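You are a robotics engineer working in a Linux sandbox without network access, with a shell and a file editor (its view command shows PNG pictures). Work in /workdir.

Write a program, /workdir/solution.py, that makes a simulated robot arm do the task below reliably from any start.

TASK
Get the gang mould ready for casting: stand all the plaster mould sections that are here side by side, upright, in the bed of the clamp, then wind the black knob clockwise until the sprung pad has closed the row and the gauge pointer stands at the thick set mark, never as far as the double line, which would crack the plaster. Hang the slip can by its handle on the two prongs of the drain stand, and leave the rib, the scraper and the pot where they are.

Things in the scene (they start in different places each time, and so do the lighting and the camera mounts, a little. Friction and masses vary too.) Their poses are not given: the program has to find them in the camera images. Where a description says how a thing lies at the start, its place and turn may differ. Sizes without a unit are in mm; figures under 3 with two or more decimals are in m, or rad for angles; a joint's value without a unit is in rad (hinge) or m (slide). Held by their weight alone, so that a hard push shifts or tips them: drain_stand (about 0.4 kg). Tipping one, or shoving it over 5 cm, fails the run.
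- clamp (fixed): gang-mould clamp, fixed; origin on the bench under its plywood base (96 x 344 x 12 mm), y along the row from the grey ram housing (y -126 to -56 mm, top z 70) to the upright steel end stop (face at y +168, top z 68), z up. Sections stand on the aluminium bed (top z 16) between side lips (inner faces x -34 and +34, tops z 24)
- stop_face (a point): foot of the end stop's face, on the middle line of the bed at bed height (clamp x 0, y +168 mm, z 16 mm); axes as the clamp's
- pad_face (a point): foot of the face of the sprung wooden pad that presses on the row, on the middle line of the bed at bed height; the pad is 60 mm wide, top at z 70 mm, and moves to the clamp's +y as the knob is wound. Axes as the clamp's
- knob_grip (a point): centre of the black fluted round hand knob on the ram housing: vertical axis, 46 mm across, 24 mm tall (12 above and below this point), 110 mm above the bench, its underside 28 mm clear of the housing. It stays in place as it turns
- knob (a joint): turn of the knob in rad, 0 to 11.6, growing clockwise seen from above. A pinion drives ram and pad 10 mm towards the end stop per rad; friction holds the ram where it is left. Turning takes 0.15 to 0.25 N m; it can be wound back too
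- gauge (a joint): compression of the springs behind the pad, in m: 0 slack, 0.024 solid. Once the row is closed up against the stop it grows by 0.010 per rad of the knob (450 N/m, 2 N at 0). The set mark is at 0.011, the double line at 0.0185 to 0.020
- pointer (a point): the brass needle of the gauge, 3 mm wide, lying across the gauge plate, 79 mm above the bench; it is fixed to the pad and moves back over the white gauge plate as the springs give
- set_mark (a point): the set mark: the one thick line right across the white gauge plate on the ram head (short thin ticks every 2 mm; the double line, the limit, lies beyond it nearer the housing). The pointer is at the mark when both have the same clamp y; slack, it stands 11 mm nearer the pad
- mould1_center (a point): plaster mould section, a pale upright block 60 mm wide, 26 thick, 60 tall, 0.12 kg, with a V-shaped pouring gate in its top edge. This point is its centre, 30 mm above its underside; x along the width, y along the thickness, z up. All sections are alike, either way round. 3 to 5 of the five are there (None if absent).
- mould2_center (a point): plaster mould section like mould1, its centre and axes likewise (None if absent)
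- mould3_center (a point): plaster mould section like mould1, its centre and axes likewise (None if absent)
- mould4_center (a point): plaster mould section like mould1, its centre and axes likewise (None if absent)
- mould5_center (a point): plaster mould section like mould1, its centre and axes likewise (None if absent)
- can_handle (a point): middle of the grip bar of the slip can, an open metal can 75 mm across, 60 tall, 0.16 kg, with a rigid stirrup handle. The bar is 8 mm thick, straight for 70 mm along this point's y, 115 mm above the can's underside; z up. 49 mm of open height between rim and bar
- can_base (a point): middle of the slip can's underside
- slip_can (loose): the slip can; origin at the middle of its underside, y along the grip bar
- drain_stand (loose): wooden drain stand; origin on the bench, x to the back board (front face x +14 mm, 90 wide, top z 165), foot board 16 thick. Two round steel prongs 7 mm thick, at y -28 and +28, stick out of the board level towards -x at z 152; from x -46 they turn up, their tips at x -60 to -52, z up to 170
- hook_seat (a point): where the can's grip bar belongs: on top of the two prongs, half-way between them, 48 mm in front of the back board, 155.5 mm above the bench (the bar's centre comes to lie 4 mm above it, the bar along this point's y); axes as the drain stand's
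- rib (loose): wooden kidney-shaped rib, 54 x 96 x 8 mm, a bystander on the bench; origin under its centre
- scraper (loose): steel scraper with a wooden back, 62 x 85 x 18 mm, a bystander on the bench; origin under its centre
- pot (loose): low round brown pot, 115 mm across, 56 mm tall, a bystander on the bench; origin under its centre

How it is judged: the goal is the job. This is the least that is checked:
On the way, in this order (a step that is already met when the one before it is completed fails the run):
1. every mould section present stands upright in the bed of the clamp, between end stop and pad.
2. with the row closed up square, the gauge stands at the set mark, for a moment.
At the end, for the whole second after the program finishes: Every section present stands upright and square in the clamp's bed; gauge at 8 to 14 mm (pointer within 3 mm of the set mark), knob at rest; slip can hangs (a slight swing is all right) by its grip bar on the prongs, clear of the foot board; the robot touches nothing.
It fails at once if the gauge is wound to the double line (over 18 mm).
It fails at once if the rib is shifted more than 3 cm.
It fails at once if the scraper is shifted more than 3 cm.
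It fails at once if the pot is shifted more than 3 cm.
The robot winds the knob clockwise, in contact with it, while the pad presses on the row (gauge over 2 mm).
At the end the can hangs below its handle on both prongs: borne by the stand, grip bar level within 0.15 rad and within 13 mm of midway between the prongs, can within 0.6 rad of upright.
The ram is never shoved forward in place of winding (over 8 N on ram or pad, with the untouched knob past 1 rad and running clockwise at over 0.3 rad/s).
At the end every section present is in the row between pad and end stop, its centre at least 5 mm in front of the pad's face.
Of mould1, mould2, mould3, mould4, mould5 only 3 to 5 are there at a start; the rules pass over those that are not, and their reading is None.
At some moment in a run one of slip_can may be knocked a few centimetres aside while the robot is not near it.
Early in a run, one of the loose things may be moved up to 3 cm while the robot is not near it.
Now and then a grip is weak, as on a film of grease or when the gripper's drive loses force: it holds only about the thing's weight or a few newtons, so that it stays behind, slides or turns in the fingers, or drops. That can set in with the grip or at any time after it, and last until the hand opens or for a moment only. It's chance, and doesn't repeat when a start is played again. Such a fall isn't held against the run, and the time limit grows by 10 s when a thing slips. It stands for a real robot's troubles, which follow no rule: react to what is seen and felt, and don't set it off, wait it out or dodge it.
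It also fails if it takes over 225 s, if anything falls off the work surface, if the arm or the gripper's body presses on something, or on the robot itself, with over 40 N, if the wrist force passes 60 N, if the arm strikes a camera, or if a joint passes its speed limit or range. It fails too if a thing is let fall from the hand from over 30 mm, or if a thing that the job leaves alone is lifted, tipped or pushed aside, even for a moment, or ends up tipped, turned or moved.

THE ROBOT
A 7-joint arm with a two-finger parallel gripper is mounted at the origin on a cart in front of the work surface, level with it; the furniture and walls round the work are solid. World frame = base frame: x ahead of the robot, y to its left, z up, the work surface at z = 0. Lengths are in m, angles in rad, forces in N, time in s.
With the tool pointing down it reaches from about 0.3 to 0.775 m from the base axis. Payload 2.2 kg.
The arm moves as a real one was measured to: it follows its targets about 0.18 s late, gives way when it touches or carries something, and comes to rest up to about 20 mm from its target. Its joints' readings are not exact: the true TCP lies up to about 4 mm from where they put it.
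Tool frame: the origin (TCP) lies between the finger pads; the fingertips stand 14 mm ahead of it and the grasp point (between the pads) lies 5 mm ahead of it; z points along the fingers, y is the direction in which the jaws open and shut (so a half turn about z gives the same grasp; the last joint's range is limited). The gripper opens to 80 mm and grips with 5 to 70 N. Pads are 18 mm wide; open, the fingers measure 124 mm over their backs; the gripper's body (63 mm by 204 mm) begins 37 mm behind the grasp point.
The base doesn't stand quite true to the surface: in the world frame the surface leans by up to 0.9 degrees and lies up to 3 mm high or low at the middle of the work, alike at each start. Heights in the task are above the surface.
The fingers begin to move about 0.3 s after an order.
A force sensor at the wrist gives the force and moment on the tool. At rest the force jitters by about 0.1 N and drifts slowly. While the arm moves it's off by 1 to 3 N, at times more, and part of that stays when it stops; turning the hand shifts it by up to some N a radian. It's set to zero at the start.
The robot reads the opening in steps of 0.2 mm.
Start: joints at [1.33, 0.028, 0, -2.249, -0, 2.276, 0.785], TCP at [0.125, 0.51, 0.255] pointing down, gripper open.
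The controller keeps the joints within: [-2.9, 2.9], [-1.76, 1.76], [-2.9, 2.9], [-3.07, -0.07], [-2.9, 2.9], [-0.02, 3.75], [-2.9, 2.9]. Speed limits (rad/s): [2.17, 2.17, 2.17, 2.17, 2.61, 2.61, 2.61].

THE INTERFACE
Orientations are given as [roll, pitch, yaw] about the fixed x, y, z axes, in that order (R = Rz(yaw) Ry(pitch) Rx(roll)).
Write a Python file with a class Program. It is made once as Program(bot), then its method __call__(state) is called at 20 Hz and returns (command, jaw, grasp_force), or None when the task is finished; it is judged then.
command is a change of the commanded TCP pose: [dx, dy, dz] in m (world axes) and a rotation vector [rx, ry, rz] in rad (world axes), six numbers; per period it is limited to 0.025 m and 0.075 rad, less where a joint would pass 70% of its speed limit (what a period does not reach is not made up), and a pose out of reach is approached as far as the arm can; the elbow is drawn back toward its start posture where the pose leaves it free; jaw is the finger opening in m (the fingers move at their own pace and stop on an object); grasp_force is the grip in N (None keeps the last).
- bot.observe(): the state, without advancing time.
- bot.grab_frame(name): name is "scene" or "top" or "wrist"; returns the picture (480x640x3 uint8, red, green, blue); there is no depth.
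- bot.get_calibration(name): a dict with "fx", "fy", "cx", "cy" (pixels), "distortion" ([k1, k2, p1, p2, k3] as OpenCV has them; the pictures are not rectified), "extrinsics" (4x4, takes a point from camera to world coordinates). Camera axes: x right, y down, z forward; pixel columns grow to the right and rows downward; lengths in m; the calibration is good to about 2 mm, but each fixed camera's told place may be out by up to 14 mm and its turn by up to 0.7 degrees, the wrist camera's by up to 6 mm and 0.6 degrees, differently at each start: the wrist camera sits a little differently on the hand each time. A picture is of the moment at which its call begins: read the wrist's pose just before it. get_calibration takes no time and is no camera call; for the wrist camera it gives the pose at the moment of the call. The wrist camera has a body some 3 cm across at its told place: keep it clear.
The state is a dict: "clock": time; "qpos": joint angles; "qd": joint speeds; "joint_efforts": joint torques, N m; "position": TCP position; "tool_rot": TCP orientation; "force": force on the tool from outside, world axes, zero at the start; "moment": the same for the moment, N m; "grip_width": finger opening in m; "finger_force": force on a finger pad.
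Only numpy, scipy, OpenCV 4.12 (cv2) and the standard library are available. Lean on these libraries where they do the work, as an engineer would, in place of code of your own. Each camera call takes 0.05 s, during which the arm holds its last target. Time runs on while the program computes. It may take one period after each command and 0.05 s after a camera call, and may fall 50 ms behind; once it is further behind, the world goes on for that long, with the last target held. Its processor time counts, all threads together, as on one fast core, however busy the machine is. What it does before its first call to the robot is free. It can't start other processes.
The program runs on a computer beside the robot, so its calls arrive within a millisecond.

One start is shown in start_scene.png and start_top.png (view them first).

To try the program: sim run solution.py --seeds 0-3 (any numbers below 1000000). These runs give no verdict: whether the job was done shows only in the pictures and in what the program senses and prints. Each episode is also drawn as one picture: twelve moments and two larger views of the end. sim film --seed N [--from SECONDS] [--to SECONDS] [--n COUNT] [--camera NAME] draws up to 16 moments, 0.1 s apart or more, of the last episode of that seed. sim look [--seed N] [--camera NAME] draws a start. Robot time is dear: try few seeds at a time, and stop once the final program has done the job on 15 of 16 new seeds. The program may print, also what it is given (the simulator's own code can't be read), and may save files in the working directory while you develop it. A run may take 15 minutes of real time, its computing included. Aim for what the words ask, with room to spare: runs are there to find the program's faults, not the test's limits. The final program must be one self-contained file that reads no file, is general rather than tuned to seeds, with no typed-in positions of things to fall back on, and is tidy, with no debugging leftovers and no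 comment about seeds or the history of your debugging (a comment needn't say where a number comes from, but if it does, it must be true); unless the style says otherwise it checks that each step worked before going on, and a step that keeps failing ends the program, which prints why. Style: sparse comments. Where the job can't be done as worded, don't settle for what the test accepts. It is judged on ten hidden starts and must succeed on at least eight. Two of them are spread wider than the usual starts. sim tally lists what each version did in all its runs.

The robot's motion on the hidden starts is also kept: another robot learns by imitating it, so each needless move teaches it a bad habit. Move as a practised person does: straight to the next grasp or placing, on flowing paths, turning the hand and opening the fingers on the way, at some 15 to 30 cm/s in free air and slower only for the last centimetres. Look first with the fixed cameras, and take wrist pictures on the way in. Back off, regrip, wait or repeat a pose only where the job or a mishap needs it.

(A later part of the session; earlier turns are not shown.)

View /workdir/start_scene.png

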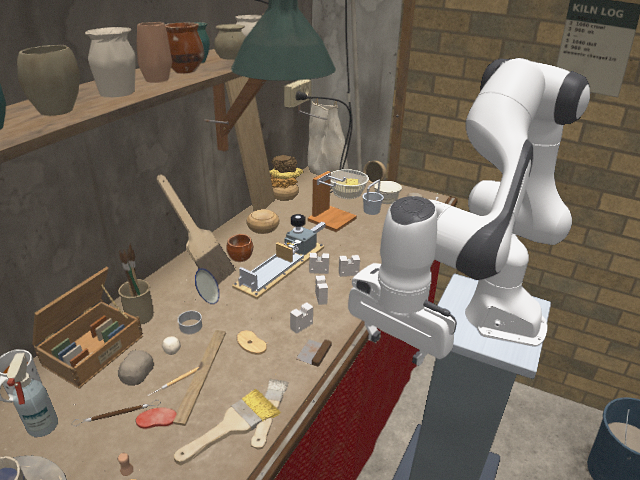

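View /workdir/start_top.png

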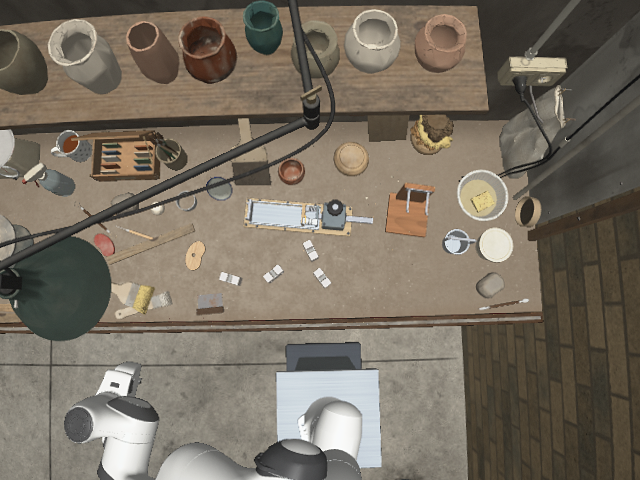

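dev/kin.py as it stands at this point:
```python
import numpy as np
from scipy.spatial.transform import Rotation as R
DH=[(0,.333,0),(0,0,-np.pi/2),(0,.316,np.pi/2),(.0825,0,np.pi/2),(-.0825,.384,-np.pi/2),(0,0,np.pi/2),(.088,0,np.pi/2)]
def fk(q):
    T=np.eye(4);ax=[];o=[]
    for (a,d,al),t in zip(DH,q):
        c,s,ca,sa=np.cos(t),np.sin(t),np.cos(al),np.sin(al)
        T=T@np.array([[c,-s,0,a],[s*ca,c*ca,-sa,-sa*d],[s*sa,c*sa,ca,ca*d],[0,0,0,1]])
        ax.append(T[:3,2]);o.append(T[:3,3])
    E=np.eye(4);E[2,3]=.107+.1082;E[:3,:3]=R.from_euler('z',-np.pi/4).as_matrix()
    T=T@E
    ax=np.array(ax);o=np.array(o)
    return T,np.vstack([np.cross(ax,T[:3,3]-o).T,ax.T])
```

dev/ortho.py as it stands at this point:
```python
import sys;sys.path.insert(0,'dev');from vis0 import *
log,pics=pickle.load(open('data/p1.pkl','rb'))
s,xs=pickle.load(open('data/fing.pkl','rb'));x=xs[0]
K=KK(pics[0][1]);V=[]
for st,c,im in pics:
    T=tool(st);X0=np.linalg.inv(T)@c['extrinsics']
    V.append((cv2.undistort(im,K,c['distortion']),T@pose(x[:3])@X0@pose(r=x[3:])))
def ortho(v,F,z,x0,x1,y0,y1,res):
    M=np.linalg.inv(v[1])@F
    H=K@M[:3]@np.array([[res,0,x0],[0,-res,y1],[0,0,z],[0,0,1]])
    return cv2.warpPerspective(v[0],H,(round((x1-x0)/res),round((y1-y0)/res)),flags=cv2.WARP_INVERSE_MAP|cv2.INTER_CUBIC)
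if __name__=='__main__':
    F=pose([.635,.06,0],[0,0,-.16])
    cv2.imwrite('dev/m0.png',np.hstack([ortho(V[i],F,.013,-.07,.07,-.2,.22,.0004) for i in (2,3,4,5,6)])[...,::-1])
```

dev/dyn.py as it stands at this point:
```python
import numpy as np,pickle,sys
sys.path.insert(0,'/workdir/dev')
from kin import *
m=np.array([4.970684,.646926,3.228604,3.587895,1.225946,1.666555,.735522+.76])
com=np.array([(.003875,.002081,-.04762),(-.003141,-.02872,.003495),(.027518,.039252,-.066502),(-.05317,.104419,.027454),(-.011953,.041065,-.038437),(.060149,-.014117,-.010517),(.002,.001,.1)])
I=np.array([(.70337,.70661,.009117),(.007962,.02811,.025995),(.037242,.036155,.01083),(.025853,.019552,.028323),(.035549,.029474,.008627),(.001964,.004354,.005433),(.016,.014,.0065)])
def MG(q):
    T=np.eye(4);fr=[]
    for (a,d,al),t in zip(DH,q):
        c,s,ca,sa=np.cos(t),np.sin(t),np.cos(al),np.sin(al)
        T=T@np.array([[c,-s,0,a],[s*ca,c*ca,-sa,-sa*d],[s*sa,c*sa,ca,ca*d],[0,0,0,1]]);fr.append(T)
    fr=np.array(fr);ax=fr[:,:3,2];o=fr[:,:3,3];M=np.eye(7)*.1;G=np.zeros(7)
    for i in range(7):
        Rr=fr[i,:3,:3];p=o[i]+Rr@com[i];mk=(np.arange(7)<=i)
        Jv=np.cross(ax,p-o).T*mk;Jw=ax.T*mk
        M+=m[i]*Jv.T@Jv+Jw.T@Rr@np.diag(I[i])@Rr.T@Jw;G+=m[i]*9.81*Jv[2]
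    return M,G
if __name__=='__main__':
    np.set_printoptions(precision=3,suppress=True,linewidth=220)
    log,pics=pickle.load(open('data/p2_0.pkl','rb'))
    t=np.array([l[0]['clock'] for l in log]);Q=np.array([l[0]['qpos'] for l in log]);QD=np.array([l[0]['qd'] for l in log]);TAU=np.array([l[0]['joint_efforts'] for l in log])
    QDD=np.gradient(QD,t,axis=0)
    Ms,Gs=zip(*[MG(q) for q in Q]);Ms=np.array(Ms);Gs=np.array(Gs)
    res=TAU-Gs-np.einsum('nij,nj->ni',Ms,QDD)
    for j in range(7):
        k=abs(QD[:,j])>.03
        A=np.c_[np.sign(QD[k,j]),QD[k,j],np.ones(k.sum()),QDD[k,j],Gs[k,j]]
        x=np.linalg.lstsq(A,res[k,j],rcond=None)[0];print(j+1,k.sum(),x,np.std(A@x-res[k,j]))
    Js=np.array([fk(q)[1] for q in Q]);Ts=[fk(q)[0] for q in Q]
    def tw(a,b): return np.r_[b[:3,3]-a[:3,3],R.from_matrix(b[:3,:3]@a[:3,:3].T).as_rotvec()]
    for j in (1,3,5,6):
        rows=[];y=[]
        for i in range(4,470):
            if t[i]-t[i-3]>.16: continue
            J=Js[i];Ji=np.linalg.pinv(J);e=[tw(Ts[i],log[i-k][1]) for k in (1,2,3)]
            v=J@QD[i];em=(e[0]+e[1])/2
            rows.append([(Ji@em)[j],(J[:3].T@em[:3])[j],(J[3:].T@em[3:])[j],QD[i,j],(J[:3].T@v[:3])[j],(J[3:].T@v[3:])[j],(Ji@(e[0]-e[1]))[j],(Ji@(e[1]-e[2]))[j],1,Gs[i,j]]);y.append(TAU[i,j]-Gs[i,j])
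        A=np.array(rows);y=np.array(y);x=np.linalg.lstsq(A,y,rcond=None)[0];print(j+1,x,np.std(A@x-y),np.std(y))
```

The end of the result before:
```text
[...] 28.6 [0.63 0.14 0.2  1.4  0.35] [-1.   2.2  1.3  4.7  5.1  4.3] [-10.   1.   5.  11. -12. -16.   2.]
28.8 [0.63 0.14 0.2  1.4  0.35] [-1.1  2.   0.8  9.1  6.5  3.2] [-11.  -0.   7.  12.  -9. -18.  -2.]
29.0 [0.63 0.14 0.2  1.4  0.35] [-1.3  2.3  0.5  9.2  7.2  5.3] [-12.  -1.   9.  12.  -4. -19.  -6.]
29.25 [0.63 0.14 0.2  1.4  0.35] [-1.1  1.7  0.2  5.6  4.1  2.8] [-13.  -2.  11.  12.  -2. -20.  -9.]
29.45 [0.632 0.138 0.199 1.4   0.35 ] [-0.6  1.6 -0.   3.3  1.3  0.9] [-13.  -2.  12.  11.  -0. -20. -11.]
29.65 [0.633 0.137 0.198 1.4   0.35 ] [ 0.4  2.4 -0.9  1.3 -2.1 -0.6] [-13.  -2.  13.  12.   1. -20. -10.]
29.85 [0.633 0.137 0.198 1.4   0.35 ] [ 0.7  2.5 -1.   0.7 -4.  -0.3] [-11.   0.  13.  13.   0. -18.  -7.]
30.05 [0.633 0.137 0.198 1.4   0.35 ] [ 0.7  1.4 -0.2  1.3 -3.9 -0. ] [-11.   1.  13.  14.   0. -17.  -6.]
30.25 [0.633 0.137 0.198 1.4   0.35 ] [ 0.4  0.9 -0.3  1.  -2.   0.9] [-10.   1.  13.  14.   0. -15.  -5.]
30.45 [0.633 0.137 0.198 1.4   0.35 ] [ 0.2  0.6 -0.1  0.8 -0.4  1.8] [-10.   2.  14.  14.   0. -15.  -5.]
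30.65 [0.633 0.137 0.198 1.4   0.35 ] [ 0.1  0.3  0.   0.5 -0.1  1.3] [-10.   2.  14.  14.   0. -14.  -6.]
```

```bash
cd /workdir; cat > dev/vis.py <<'E'
import cv2
import numpy as np
from scipy.optimize import least_squares
from scipy.spatial.transform import Rotation
cv2.setNumThreads(1)
MM = .001

def rot(vector):
    return cv2.Rodrigues(np.asarray(vector, float))[0]

def pose(position=(0, 0, 0), turn=(0, 0, 0)):
    T = np.eye(4)
    T[:3, :3], T[:3, 3] = rot(turn), position
    return T

def apply(T, points):
    return np.asarray(points) @ T[:3, :3].T + T[:3, 3]

def nudged(T, x):
    out = T.copy()
    out[:3, 3] += x[:3]
    out[:3, :3] = rot(x[3:]) @ T[:3, :3]
    return out

def line(a, b, step=4, radius=0):
    a, b = np.array(a, float), np.array(b, float)
    length = np.linalg.norm(b - a)
    n = max(2, round(length / step))
    points = a + np.outer((np.arange(n) + .5) / n, b - a)
    return np.c_[points * MM, np.tile((b - a) / length, (n, 1)), np.full(n, radius * MM)]

def rod(a, b, radius, step=4):
    return np.r_[line(a, b, step, radius), line(b, a, step, radius)]

def polygon(corners, z, step=4):
    ends = [(x, y, z) for x, y in corners]
    return np.vstack([line(a, b, step) for a, b in zip(ends, ends[1:] + ends[:1])])

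def rectangle(x0, x1, y0, y1, z, step=4):
    return polygon([(x0, y0), (x1, y0), (x1, y1), (x0, y1)], z, step)

def ring(centre, radius, n, sign=1):
    a = np.arange(n) * 2 * np.pi / n
    c, s, o = np.cos(a), np.sin(a), np.zeros(n)
    return np.c_[(centre + radius * np.c_[c, s, o]) * MM, sign * np.c_[-s, c, o], o]

class Outline:
    def __init__(self, tint, *edges):
        edges = np.vstack(edges)
        self.tint, self.points, self.along, self.radius = tint, edges[:, :3], edges[:, 3:6], edges[:, 6]

LOG = np.log(np.arange(256, dtype=np.float32) + 20)

class View:
    def __init__(self, image, cal, camera):
        self.K = np.array([[cal['fx'], 0, cal['cx']], [0, cal['fy'], cal['cy']], [0, 0, 1]])
        self.image = cv2.undistort(image, self.K, cal['distortion'])
        self.logs = cv2.LUT(self.image, LOG)
        self.camera = camera
        self.P = self.K @ np.linalg.inv(camera)[:3]
        self.open = np.pad(np.ones((472, 632), np.uint8), 4)

    def project(self, points):
        q = apply(self.P, points)
        return q[..., :2] / np.maximum(q[..., 2:], .01)

    def shade(self, tint, blur=.7):
        return cv2.GaussianBlur(cv2.transform(self.logs, np.float32([tint])), (0, 0), blur)

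    def sees(self, uv):
        return cv2.remap(self.open, np.float32(uv).reshape(1, -1, 2), None, cv2.INTER_NEAREST)[0] > 0

    def edges(self, outline, T):
        points = apply(T, outline.points)
        uv = self.project(points)
        t = self.project(points + MM * outline.along @ T[:3, :3].T) - uv
        normal = np.c_[t[:, 1], -t[:, 0]] / (np.linalg.norm(t, axis=1, keepdims=True) + 1e-9)
        across = np.cross(outline.along @ T[:3, :3].T, points - self.camera[:3, 3])
        points = points - outline.radius[:, None] * across / np.linalg.norm(across, axis=1, keepdims=True)
        return points, self.project(points), normal

    def plan(self, T, x, y, step):
        H = self.P @ T @ [[step, 0, x[0]], [0, step, y[0]], [0, 0, 0], [0, 0, 1]]
        size = round((x[1] - x[0]) / step), round((y[1] - y[0]) / step)
        return cv2.warpPerspective(self.logs, H, size, flags=cv2.WARP_INVERSE_MAP | cv2.INTER_LINEAR)

def sweep(view, outline, T, span, turns, step):
    pixels = step * view.K[0, 0] / np.linalg.norm(apply(T, outline.points.mean(0)) - view.camera[:3, 3])
    blur = max(.7, .45 * pixels)
    shade = view.shade(outline.tint, blur) * (blur * 2.5 / 8)
    slope = cv2.merge([cv2.Sobel(shade, -1, 1, 0) * view.open, cv2.Sobel(shade, -1, 0, 1) * view.open])
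    axis = np.arange(-round(span / step), round(span / step) + 1) * step
    shifts = np.stack(np.meshgrid(axis, axis, [0]), -1).reshape(-1, 3)
    moved = np.float32(shifts @ view.P[:, :3].T)
    best = (-1, T)
    for turn in turns:
        turned = nudged(T, [0, 0, 0, 0, 0, turn])
        points, _, normal = view.edges(outline, turned)
        q, normal = np.float32(apply(view.P, points)), np.float32(normal)
        u, v, w = (moved[:, i, None] + q[:, i] for i in range(3))
        g = cv2.remap(slope, u / w, v / w, cv2.INTER_LINEAR)
        score = np.clip((g[..., 0] * normal[:, 0] + g[..., 1] * normal[:, 1]) / .25, -.5, 1).mean(1)
        if score.max() > best[0]:
            best = (score.max(), nudged(turned, np.r_[shifts[score.argmax()], 0, 0, 0]))
    return best

def find_edges(shade, uv, normal, reach):
    s = np.arange(-reach - 1, reach + 1.1, .5)
    profile = cv2.remap(shade, np.float32(uv[:, None] + normal[:, None] * s[:, None]), None, cv2.INTER_LINEAR)
    rise, s = profile[:, 2:] - profile[:, :-2], s[1:-1]
    k = (rise * (1 - .5 * (s / s[-1]) ** 2))[:, 1:-1].argmax(1) + 1
    a, b, c = (rise[np.arange(len(k)), k + i] for i in (-1, 0, 1))
    offset = s[k] + .5 * np.clip(.5 * (a - c) / np.minimum(a - 2 * b + c, -1e-6), -1, 1)
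    return offset, b > .025

def refine(view, outline, T, sigma, reaches=(5, 3, 2), prior=None):
    prior = T if prior is None else prior
    shade = view.shade(outline.tint)
    for reach in reaches:
        points, uv, normal = view.edges(outline, T)
        offset, strong = find_edges(shade, uv, normal, reach)
        seen = view.sees(uv)
        use = strong & seen
        arm = points - T[:3, 3]
        push = (normal @ view.P[:2, :3] - (normal * uv).sum(1)[:, None] * view.P[2, :3]) / apply(view.P, points)[:, 2:]
        A = np.r_[np.c_[push, np.cross(arm, push)][use] * sigma, 2 * np.eye(6)]
        b = np.r_[offset[use], 2 * twist(T, prior) / sigma]
        x, weight = np.zeros(6), np.ones(len(b))
        for _ in range(6):
            x = np.linalg.lstsq(A * weight[:, None], b * weight, rcond=None)[0]
            weight[:-6] = 1 / np.hypot(1, (A @ x - b)[:-6] / (.25 * reach))
        T = nudged(T, x * sigma)
    fits = (abs(A @ x - b)[:-6] < 1.2).sum()
    return T, fits / max(seen.sum(), 1), seen.mean()

def twist(a, b):
    return np.r_[b[:3, 3] - a[:3, 3], Rotation.from_matrix(b[:3, :3] @ a[:3, :3].T).as_rotvec()]

def tool_pose(state):
    T = pose(state['position'])
    T[:3, :3] = Rotation.from_euler('xyz', state['tool_rot']).as_matrix()
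    return T

def draw(view, items, k=2):
    im = cv2.resize(view.image[..., ::-1], None, fx=k, fy=k, interpolation=cv2.INTER_CUBIC)
    for o, T in items:
        _, uv, n = view.edges(o, T)
        for p, s in zip(uv, view.sees(uv)):
            if abs(p).max() < 2000: cv2.circle(im, tuple((p * k + (k - 1) / 2).round().astype(int)), 1, (0, 255, 0) if s else (0, 0, 255), -1)
    return im
E
cat > dev/ba2.py <<'E'
import sys,pickle;sys.path.insert(0,'dev');from vis import *
np.set_printoptions(precision=2,suppress=True,linewidth=220)
s,xs=pickle.load(open('data/fing.pkl','rb'))
G0=np.array([40,42.5,13.5,186,150,60,-30,-142,3.5,4,31,-64,-118,71,4,14,-91,122.5,8.5])
def model(g):
    a,b,z,y0,y1,y2,y3,y4,r,rc,hx,hy0,hy1,hz,hr,kx,ky,kz,kr=g
    e=[ring((s*x,y,zz),rr,10,-1) for s in (-1,1) for x,y,zz,rr in [(a,y0,z,rc),(b,y1,z,r),(b,y2,z,r),(b,y3,z,r),(a,y4,z,rc),(hx,hy0,hz,hr),(hx,hy1,hz,hr)]]
    return Outline((1,0,0),*e,ring((kx,ky,kz),kr,16),rectangle(-48,48,-150,194,11.5,14))
def views(f,seed):
    log,pics=pickle.load(open(f,'rb'));x=xs[seed];V=[]
    for st,c,im in pics:
        T=tool_pose(st);X0=np.linalg.inv(T)@c['extrinsics'];v=View(im,c,T@pose(x[:3])@X0@pose(turn=x[3:]));v.st=st;v.T=T;v.X0=X0;V.append(v)
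    return V
if __name__=='__main__':
    ims=[];out=[]
    for f,seed,F in [('data/p2_0.pkl',0,pose([.628,.055,0],[0,0,-.214])),('data/p2_1.pkl',4,pose([.61,-.01,0],[0,0,-.21]))]:
        V=views(f,seed);o=model(G0)
        for i,v in enumerate(V):
            if i<3:continue
            sc,T=sweep(v,o,F,.04,np.arange(-.06,.061,.015),.002)
            T,q,seen=refine(v,o,T,np.array([.005,.005,.005,.02,.02,.03]))
            print(i,round(sc,2),round(q,2),round(seen,2),twist(F,T)*1000);ims.append(draw(v,[(o,T)],1));out.append((f,seed,i,T,q))
    pickle.dump(out,open('data/clampfits.pkl','wb'))
    cv2.imwrite('dev/m.png',np.vstack([np.hstack(ims[i:i+3]) for i in (0,3,6,12)]))
E
python3 dev/ba2.py
```

View /workdir/dev/m.png

```text
3 0.48 0.54 0.99 [ -9.85  -0.56  -0.56 -12.46  10.09 -10.82]
4 0.28 0.47 0.52 [-10.71   2.9   -1.54 -12.24  -0.13 -10.39]
5 0.31 0.39 0.73 [ -7.73  -0.41  -2.37 -10.09  17.04 -10.13]
6 0.45 0.56 1.0 [ -4.92   1.24  -2.06 -18.07  11.15 -11.11]
7 0.51 0.47 0.96 [ -6.38  -0.14  -1.3  -17.13  12.11 -10.56]
8 0.39 0.4 1.0 [ -9.1    1.5   -1.68 -13.4   15.43  -7.16]
9 0.37 0.67 0.68 [-8.04  4.   -2.1  -9.18  1.6  -9.37]
10 0.5 0.58 1.0 [ -8.67   1.96  -0.91 -12.75  10.65 -13.37]
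11 0.3 0.48 1.0 [-11.21   0.47  -4.22 -15.94  24.65  -3.9 ]
12 0.48 0.5 0.85 [ -5.65   0.22   2.07 -14.26  -3.6  -11.6 ]
13 0.47 0.48 0.86 [ -6.04  -0.04   1.87  -9.42  -2.67 -12.86]
3 0.45 0.67 0.84 [ 17.25  -8.84   0.87 -14.33  -5.25  10.79]
4 0.28 0.5 0.56 [16.58 -5.31 -2.28 -3.73  1.38 13.26]
5 0.43 0.54 0.92 [ 19.46  -8.69  -0.54 -12.4   15.11  15.87]
6 0.46 0.6 0.79 [ 20.84  -5.98  -0.27 -16.66   9.46  11.9 ]
7 0.46 0.5 1.0 [19.86 -7.81 -1.19 -7.16 11.51 14.05]
8 0.51 0.54 1.0 [ 17.38  -7.89  -0.39 -13.76  14.4   17.07]
9 0.33 0.85 0.44 [17.22 -4.82 -1.57 -4.15  0.02 13.64]
10 0.52 0.7 0.87 [ 16.63  -8.49   0.2  -10.96  10.1   10.  ]
11 0.35 0.65 0.7 [ 15.51  -7.83  -2.98 -12.33   3.55  13.97]
12 0.4 0.6 1.0 [ 21.88  -8.09   3.61 -16.61  -5.91  14.29]
13 0.38 0.6 1.0 [ 21.67  -8.2    3.55 -16.97  -7.88  14.54]
```

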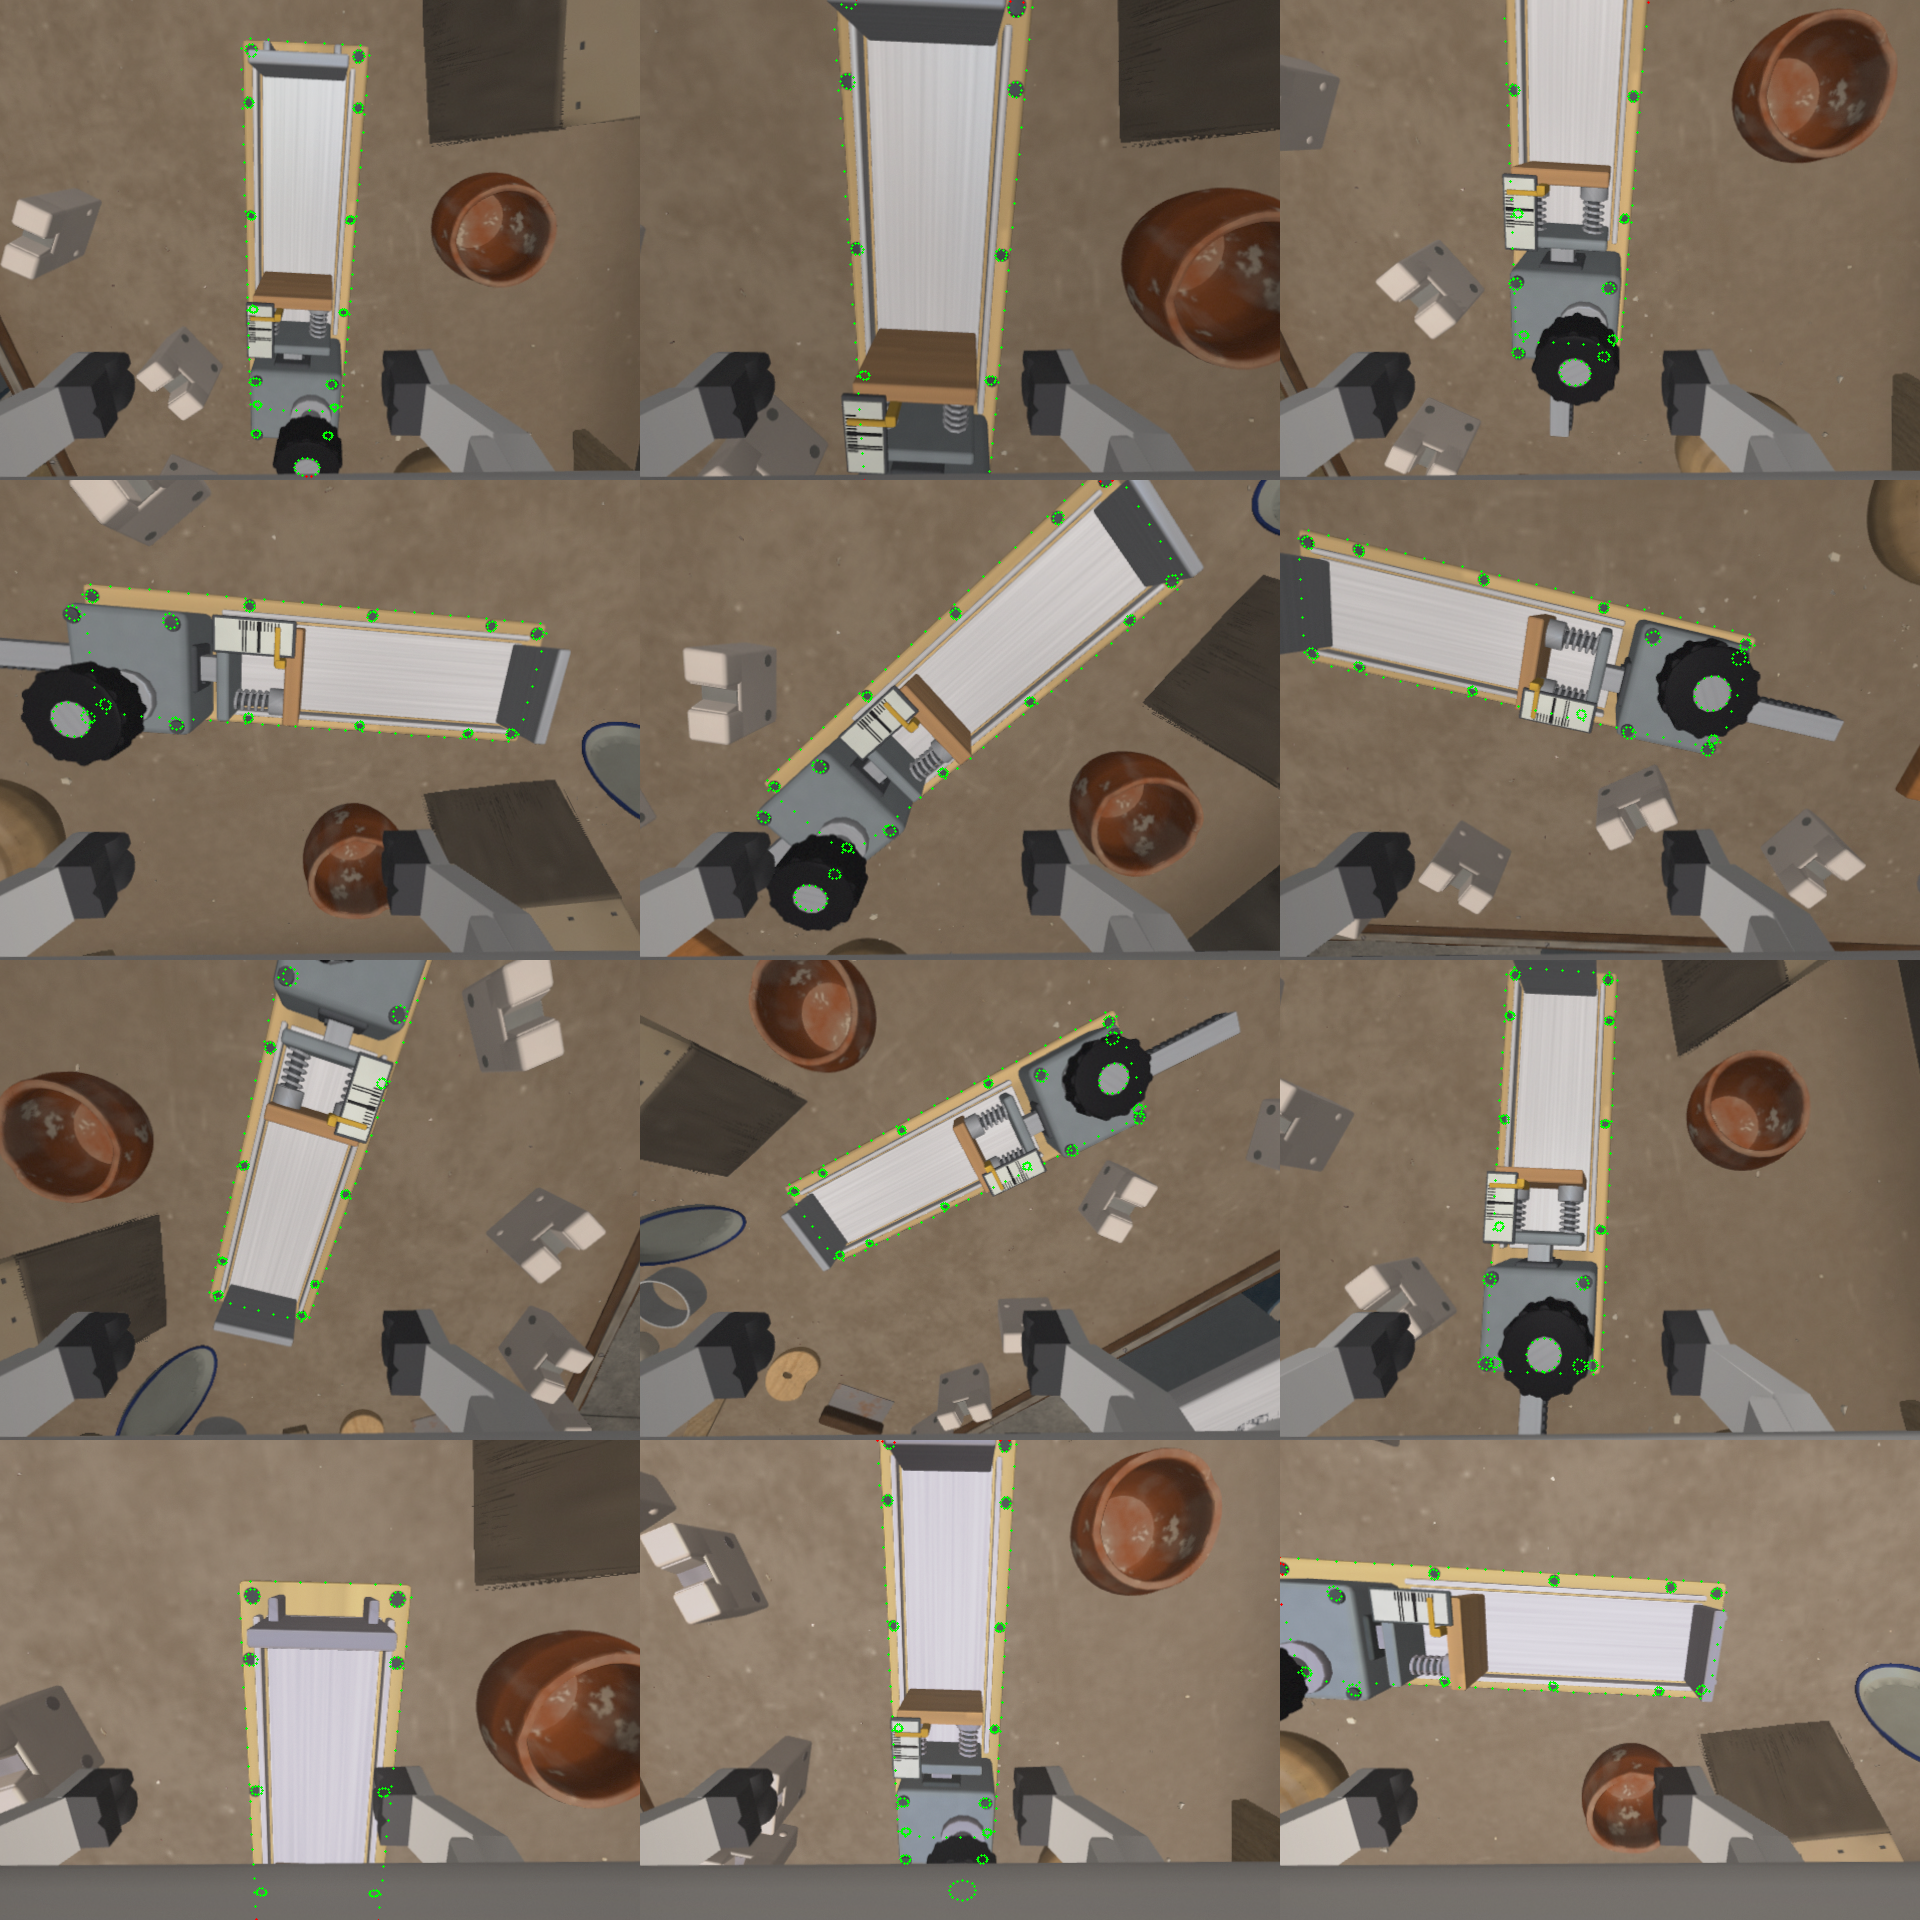

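```bash
cd /workdir; cat > dev/ba3.py <<'E'
import sys,pickle;sys.path.insert(0,'dev');from ba2 import *
from kin import fk
out=pickle.load(open('data/clampfits.pkl','rb'))
VV={0:views('data/p2_0.pkl',0),4:views('data/p2_1.pkl',4)}
items=[(VV[s][i],T,s) for f,s,i,T,q in out]
g=G0.astype(float);Ts=[T for v,T,s in items]
for it in range(2):
    o=model(g);obs=[]
    for (v,_,s),T in zip(items,Ts):
        p,uv,n=v.edges(o,T);off,st=find_edges(v.shade(o.tint),uv,n,2);obs.append((uv+n*off[:,None],n,st&v.sees(uv)&(uv[:,1]<415)))
    def res(x):
        P=model(x[:19]).points;h=x[19:].reshape(-1,6)
        return np.concatenate([((v.project(apply(nudged(T,hh*.001),P))-m)*n).sum(1)[ok] for (v,_,s),T,hh,(m,n,ok) in zip(items,Ts,h,obs)]+[(x[:19]-G0)*.3,x[19:]*.02])
    r=least_squares(res,np.r_[g,np.zeros(6*len(Ts))],loss='cauchy',f_scale=.5,max_nfev=15)
    g=r.x[:19];Ts=[nudged(T,h*.001) for T,h in zip(Ts,r.x[19:].reshape(-1,6))];print(g,np.median(abs(r.fun)))
P=model(g).points
for seed in (0,4):
  idx=[k for k,it in enumerate(items) if it[2]==seed];F0=Ts[idx[0]]
  for name,w in (('none',[0,0,0]),('handeye',[1,0,0]),('joints',[0,1,0]),('both',[1,1,0]),('all',[1,1,1])):
    def res(x):
        x=x*.001;R_=[]
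        for k in idx:
            v=items[k][0];m,n,ok=obs[k];C=fk(v.st['qpos']+x[12:19])[0]@pose(x[6:9]+xs[seed][:3])@v.X0@pose(turn=x[9:12]+xs[seed][3:])
            q=apply(np.linalg.inv(C)@nudged(F0,x[:6]),P[ok]);uv=q[:,:2]/q[:,2:]*v.K[0,0]*(1+x[19])+v.K[:2,2]+x[20:22]*1000
            R_.append(((uv-m[ok])*n[ok]).sum(1))
        return np.concatenate(R_+[x[6:12]*1000*(.1 if w[0] else 100),x[12:19]*1000*(.3 if w[1] else 100),x[19:]*1000*(.1 if w[2] else 100)])
    r=least_squares(res,np.zeros(22),loss='soft_l1',f_scale=.5,max_nfev=30);print(seed,name,round(np.median(abs(r.fun)),2),r.x[:6],r.x[6:12],r.x[12:19],r.x[19:])
  print(xs[seed]*1000)
E
OMP_NUM_THREADS=1 python3 dev/ba3.py
```

```text
[  40.4    43.45   14.87  186.38  150.03   59.23  -31.94 -144.78    3.67    4.31   29.4   -64.86 -121.26   73.7     4.46   14.84  -93.04  126.34    9.11] 0.3122467001339174
[  40.5    43.53   14.67  186.24  149.75   58.66  -32.41 -145.89    3.73    4.38   27.69  -65.66 -122.38   73.82    4.69   17.67  -93.88  125.86    9.05] 0.2070884194887207
0 none 1.36 [ 2.78  3.35 -6.33  0.32  0.27  1.61] [ 2.09  0.04 -2.62  0.    0.   -0.  ] [-0. -0.  0.  0.  0.  0. -0.] [-0.   -0.01  0.03]
0 handeye 1.21 [ 2.89  3.34 -3.85  0.12  0.16  0.64] [ 2.3   0.32 -5.95  0.55 -0.17  0.06] [-0.   -0.    0.01  0.    0.    0.   -0.  ] [-0.  0.  0.]
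0 joints 1.36 [ 5.51  2.96 -4.85  0.67 -0.22 -0.02] [ 2.08  0.11 -1.28  0.    0.   -0.  ] [-1.48 -2.81 -0.91  1.57  3.2   2.17 -1.76] [ 0.01 -0.01  0.01]
0 both 0.37 [ 4.61  9.62  1.62 28.18 -3.63 38.52] [  2.61  -2.28 -11.53   2.98  15.03 -35.63] [ -0.82   3.31   1.1    9.11  22.82  -5.99 -13.44] [ 0.  0. -0.]
0 all 0.36 [ 4.62 10.24  1.54 28.39 -3.81 39.62] [  2.89  -3.14 -11.55   3.36  19.66 -47.67] [ 0.    3.31  1.25  9.21 22.78 -5.88 -0.82] [ 0.6   0.31 -0.13]
[ 2.24 -2.76  0.9  -0.19  4.38  5.28]
4 none 1.43 [ 1.64  3.07 -5.98  0.08  0.39  1.25] [ 1.48 -0.28 -2.63  0.   -0.   -0.  ] [-0.   -0.   -0.01  0.    0.    0.   -0.  ] [-0.    0.19  0.41]
4 handeye 1.27 [ 1.69  3.25 -3.18  0.14  0.39  1.09] [ 1.93 -0.42 -6.4   0.51 -0.97  0.12] [-0.01 -0.   -0.    0.    0.    0.   -0.  ] [-0.  0.  0.]
4 joints 0.87 [11.62  2.88 -4.19  8.76 -1.02  1.8 ] [ 1.93 -0.2  -0.    0.   -0.   -0.  ] [ -3.62  -4.61  -2.7    5.35  10.95  11.99 -13.52] [-0.   -0.26  0.  ]
4 both 0.3 [ 5.82  6.75 -1.71 29.18 13.71 28.56] [  2.87  -2.48 -10.1    2.17  14.41 -54.93] [-9.59  3.81  4.58  7.77 22.09 -3.18  9.43] [ 0.  0. -0.]
4 all 0.29 [ 5.79 12.52 -1.16 29.52 13.07 37.3 ] [  2.78  -1.49  -9.38   2.44  13.93 -45.05] [-0.    0.97  4.01  5.61 22.45 -2.45 -0.78] [-1.1   1.39 -0.34]
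[-1.62 -0.61 -6.04  1.21  3.47  5.88]
```

```bash
cd /workdir; cat > dev/ba3.py <<'E'
import sys,pickle;sys.path.insert(0,'dev');from ba2 import *
from kin import fk
def gn(f,x,sig,n=8,c=.5):
    x0=x.copy();x=x.copy()
    for it in range(n):
        r=f(x);J=np.array([(f(x+np.eye(len(x))[i]*.01)-r)/.01 for i in range(len(x))]).T
        w=1/(1+(r/(c*(6 if it<2 else 1)))**2)*.3
        H=J.T@(J*w[:,None])+np.diag(1/sig**2);x-=np.linalg.solve(H,J.T@(w*r)+(x-x0)/sig**2)
    return x,f(x),np.sqrt(np.diag(np.linalg.inv(H)))
if __name__=='__main__':
  out=pickle.load(open('data/clampfits.pkl','rb'))
  VV={0:views('data/p2_0.pkl',0),4:views('data/p2_1.pkl',4)}
  items=[(VV[s][i],T,s) for f,s,i,T,q in out]
  g=G0.astype(float);Ts=[T for v,T,s in items]
  sg=np.ones(19)*2;sg[[4,5,6]]=.02
  for it in range(3):
    o=model(g);obs=[]
    for (v,_,s),T in zip(items,Ts):
        p,uv,n=v.edges(o,T);off,st=find_edges(v.shade(o.tint),uv,n,2);obs.append((uv+n*off[:,None],n,st&v.sees(uv)&(uv[:,1]<415)))
    def res(x):
        P=model(x[:19]).points;h=x[19:].reshape(-1,6)
        return np.concatenate([((v.project(apply(nudged(T,hh*.001),P))-m)*n).sum(1)[ok] for (v,_,s),T,hh,(m,n,ok) in zip(items,Ts,h,obs)])
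    x,r,sd=gn(res,np.r_[g,np.zeros(6*len(Ts))],np.r_[sg,np.ones(6*len(Ts))*30],4)
    g=x[:19];Ts=[nudged(T,h*.001) for T,h in zip(Ts,x[19:].reshape(-1,6))];print(g,np.median(abs(r)))
  P=model(g).points
  pickle.dump((g,Ts),open('data/clampfits2.pkl','wb'))
  for seed in (0,4):
   idx=[k for k,it in enumerate(items) if it[2]==seed];F0=Ts[idx[0]]
   for name,w in (('none',[0,0,0]),('handeye',[1,0,0]),('joints',[0,1,0]),('both',[1,1,0]),('all',[1,1,1])):
    def res(x):
        x=x*.001;R_=[]
        for k in idx:
            v=items[k][0];m,n,ok=obs[k];C=fk(v.st['qpos']+x[12:19])[0]@pose(x[6:9]+xs[seed][:3])@v.X0@pose(turn=x[9:12]+xs[seed][3:])
            q=apply(np.linalg.inv(C)@nudged(F0,x[:6]),P[ok]);uv=q[:,:2]/q[:,2:]*v.K[0,0]*(1+x[19])+v.K[:2,2]+x[20:22]*1000
            R_.append(((uv-m[ok])*n[ok]).sum(1))
        return np.concatenate(R_)
    x,r,sd=gn(res,np.zeros(22),np.r_[[100]*6,[5 if w[0] else 1e-3]*6,[20 if w[1] else 1e-3]*7,[10 if w[2] else 1e-3]*3],12);print(seed,name,round(np.median(abs(r)),2),x[:6],x[6:12],x[12:19],x[19:])
   print(sd)
E
OMP_NUM_THREADS=1 python3 dev/ba3.py
```

```text
[  40.21   43.21   15.91  186.34  150.     60.    -30.   -141.67    3.61    4.28   30.6   -63.54 -119.01   73.63    4.29   12.78  -91.57  125.87    8.99] 0.42367813714620545
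[  40.21   43.19   16.53  186.32  150.     60.    -30.   -141.39    3.63    4.28   30.37  -62.98 -118.75   74.86    4.56   12.33  -91.17  127.2     8.96] 0.40597713181665873
[  40.22   43.19   16.72  186.32  150.01   60.    -30.   -141.24    3.63    4.3    30.36  -62.8  -118.57   75.24    4.57   12.2   -90.86  127.73    8.95] 0.40693133809518967
0 none 1.98 [ 1.98  1.64 -6.92 -0.24 -1.15  6.74] [ 0. -0. -0.  0. -0. -0.] [-0. -0.  0.  0.  0.  0. -0.] [-0.  0.  0.]
0 handeye 1.18 [ 2.69  1.98  0.71 13.12 -2.   12.74] [  1.08   0.23 -11.65   4.58   0.67 -11.6 ] [-0. -0.  0.  0.  0.  0. -0.] [ 0. -0.  0.]
0 joints 1.23 [ 15.11   6.59 -15.56  18.89 -14.21  29.96] [ 0.  0. -0.  0.  0.  0.] [ -1.39  32.62   5.    33.6    6.18  10.9  -28.03] [-0. -0.  0.]
0 both 0.59 [ 1.78  4.36 -2.06 30.2  -2.13 28.48] [ 1.05 -0.1  -8.18  4.19  3.91 -1.73] [ -1.22  -5.    -4.89  -3.08  25.31  -1.83 -47.02] [-0. -0.  0.]
0 all 0.58 [ 1.43  4.31 -1.63 29.08 -0.52 27.61] [ 0.38 -0.63 -7.56  1.5   1.32 -2.51] [ -1.2   -4.29  -5.03  -2.51  25.7   -2.91 -45.81] [-6.09 -1.72  1.38]
[ 1.74 12.22  1.27  2.1   2.93 19.84  0.45  0.55  1.31  2.29  2.55  4.63 19.47  4.18  3.2   4.34  1.37  2.14  5.3   3.54  0.77  0.92]
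4 none 2.12 [ 0.78  1.58 -7.55 16.17 40.32  2.43] [ 0. -0. -0.  0. -0. -0.] [-0. -0.  0.  0.  0.  0. -0.] [-0.  0.  0.]
4 handeye 1.04 [ 2.17  2.51 -0.07 14.74 43.27 13.22] [  1.61   0.51 -10.07   1.52  -2.45 -11.39] [-0. -0.  0.  0.  0.  0. -0.] [-0.  0. -0.]
4 joints 1.03 [ 13.3    0.33 -13.48  32.15  39.62  23.15] [ 0. -0. -0.  0. -0.  0.] [ -1.    25.37  -9.52  28.89  19.21   4.12 -41.86] [-0.  0.  0.]
4 both 0.44 [ 3.64  8.14 -3.42 35.27 36.7  29.96] [ 1.27  0.53 -7.44  2.36 -1.51 -3.35] [ -1.41  -2.28  -0.33   0.78  24.63  -1.87 -42.95] [-0.  0.  0.]
4 all 0.4 [ 3.58  8.22 -2.72 32.74 33.29 29.71] [ 0.93  0.54 -6.47  2.38 -0.36 -2.97] [ -1.4   -1.87  -0.17   1.45  24.58  -2.64 -42.92] [-6.19  0.43 -0.23]
[ 1.22 12.42  1.47  2.7   4.56 19.77  0.72  0.64  1.58  2.65  2.64  4.64 19.46  4.62  2.97  4.53  1.3   2.47  5.25  4.35  0.77  1.2 ]
```

```bash
cd /workdir; python3 - <<'E'
s=open('dev/ba2.py').read()
s=s.replace("122.5,8.5])","122.5,8.8,47.6,-150,194,11.5])").replace("kz,kr=g","kz,kr,bx,by0,by1,bz=g").replace("rectangle(-48,48,-150,194,11.5,14)","line((bx,-140,bz),(bx,190,bz),14),line((-bx,190,bz),(-bx,-140,bz),14),line((45,by1,bz),(-45,by1,bz),14),line((-45,by0,bz),(45,by0,bz),14)").replace("3.5,4,31,-64,-118,71,4,14,-91","3.6,4.3,30,-64,-118,71.5,4.4,13,-91")
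open('dev/ba2.py','w').write(s)
s=open('dev/ba3.py').read()
s=s.replace("x[:19]).points;h=x[19:]","x[:23]).points;h=x[23:]").replace("g=x[:19];","g=x[:23];").replace("zip(Ts,x[19:]","zip(Ts,x[23:]").replace("sg=np.ones(19)*2;sg[[4,5,6]]=.02","sg=np.ones(23)*3;sg[[2,4,5]]=.001").replace("range(3)","range(4)").replace("v.shade(o.tint),uv,n,2)","v.shade(o.tint),uv,n,3 if it<2 else 2)").replace("30],4)","30],6)")
open('dev/ba3.py','w').write(s)
E
python3 dev/ba2.py >/dev/null; OMP_NUM_THREADS=1 python3 dev/ba3.py
```

```text
[  40.     43.02   13.5   186.    150.     60.    -30.26 -141.86    3.64    4.29   29.29  -62.77 -118.77   71.86    4.54   14.22  -90.97  123.77    8.96   47.41 -149.85  193.53   10.51] 0.31078466652096703
[  40.01   43.02   13.5   186.05  150.     60.    -30.1  -141.85    3.68    4.31   28.18  -62.94 -118.97   71.79    4.66   15.98  -90.83  123.66    8.96   47.44 -149.1   193.63   10.41] 0.25755500787278207
[  40.03   43.02   13.5   186.08  150.     60.    -30.03 -141.91    3.7     4.34   27.47  -62.85 -118.85   71.98    4.64   17.12  -90.8   123.44    8.95   47.44 -148.89  193.67   10.33] 0.2156250128032146
[  40.03   43.02   13.5   186.09  150.     60.    -29.99 -142.1     3.7     4.34   27.32  -62.87 -118.92   71.92    4.64   17.46  -90.81  123.33    8.96   47.44 -148.76  193.7    10.35] 0.20525267883983023
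0 none 1.97 [ 1.82  1.7  -7.52 -0.96 -0.61  4.42] [ 0. -0. -0.  0. -0. -0.] [-0. -0.  0.  0.  0.  0. -0.] [-0.  0.  0.]
0 handeye 0.82 [ 2.61  2.08  0.09 11.55 -4.64 15.09] [  1.19  -0.72 -11.64   4.65   4.92 -12.23] [-0. -0.  0.  0.  0.  0. -0.] [ 0. -0.  0.]
0 joints 1.0 [ 14.13   5.68 -14.47  18.36 -13.57  24.67] [ 0.  0. -0.  0.  0.  0.] [ -1.15  30.83   2.13  33.11  10.1    8.18 -28.23] [-0. -0.  0.]
0 both 0.28 [ 1.04  6.6  -1.56 29.39 -3.16 31.19] [ 1.45 -0.06 -8.83  2.33  3.77 -1.73] [ -1.38  -3.41  -1.4   -1.7   25.39  -3.73 -46.36] [-0. -0.  0.]
0 all 0.27 [ 0.92  6.55 -1.46 28.89 -2.79 31.12] [ 1.33 -0.26 -8.63  1.76  2.58 -2.1 ] [ -1.39  -3.24  -1.43  -1.72  25.38  -3.89 -46.  ] [-1.67 -0.72  0.21]
[ 1.59 12.16  1.13  1.83  2.43 19.71  0.4   0.52  1.12  1.95  2.27  4.61 19.47  3.58  2.63  3.67  1.14  1.86  5.2   3.13  0.66  0.8 ]
4 none 1.95 [ 0.28  1.11 -8.2  13.39 13.46 -1.47] [ 0. -0. -0.  0. -0. -0.] [-0. -0.  0.  0.  0.  0. -0.] [-0.  0.  0.]
4 handeye 0.74 [ 2.31  2.34 -1.84  7.64 14.4  14.22] [  1.09   0.3   -9.3    3.59  -1.22 -13.55] [-0. -0.  0.  0.  0.  0. -0.] [0. 0. 0.]
4 joints 0.72 [ 17.76   0.84 -13.01  16.97  -0.28  27.58] [ 0. -0. -0.  0. -0. -0.] [ -1.21  32.6   -5.69  40.62  11.85   3.12 -39.08] [-0.  0.  0.]
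4 both 0.21 [ 2.06  7.64 -3.53 26.35 14.63 28.82] [ 1.18  0.42 -8.03  2.08 -1.46 -3.34] [ -1.35  -3.09  -0.43  -1.43  25.2   -3.01 -43.09] [-0. -0.  0.]
4 all 0.21 [ 2.18  7.63 -3.39 25.88 14.52 28.7 ] [ 0.99  0.48 -7.61  1.95 -1.36 -3.31] [ -1.34  -2.76  -0.46  -0.9   25.17  -3.2  -43.03] [-2.34  0.1   0.04]
[ 1.07 12.36  1.24  2.26  3.18 19.72  0.57  0.59  1.31  2.33  2.41  4.62 19.46  4.03  2.64  3.95  1.16  2.13  5.2   3.3   0.64  1.04]
```

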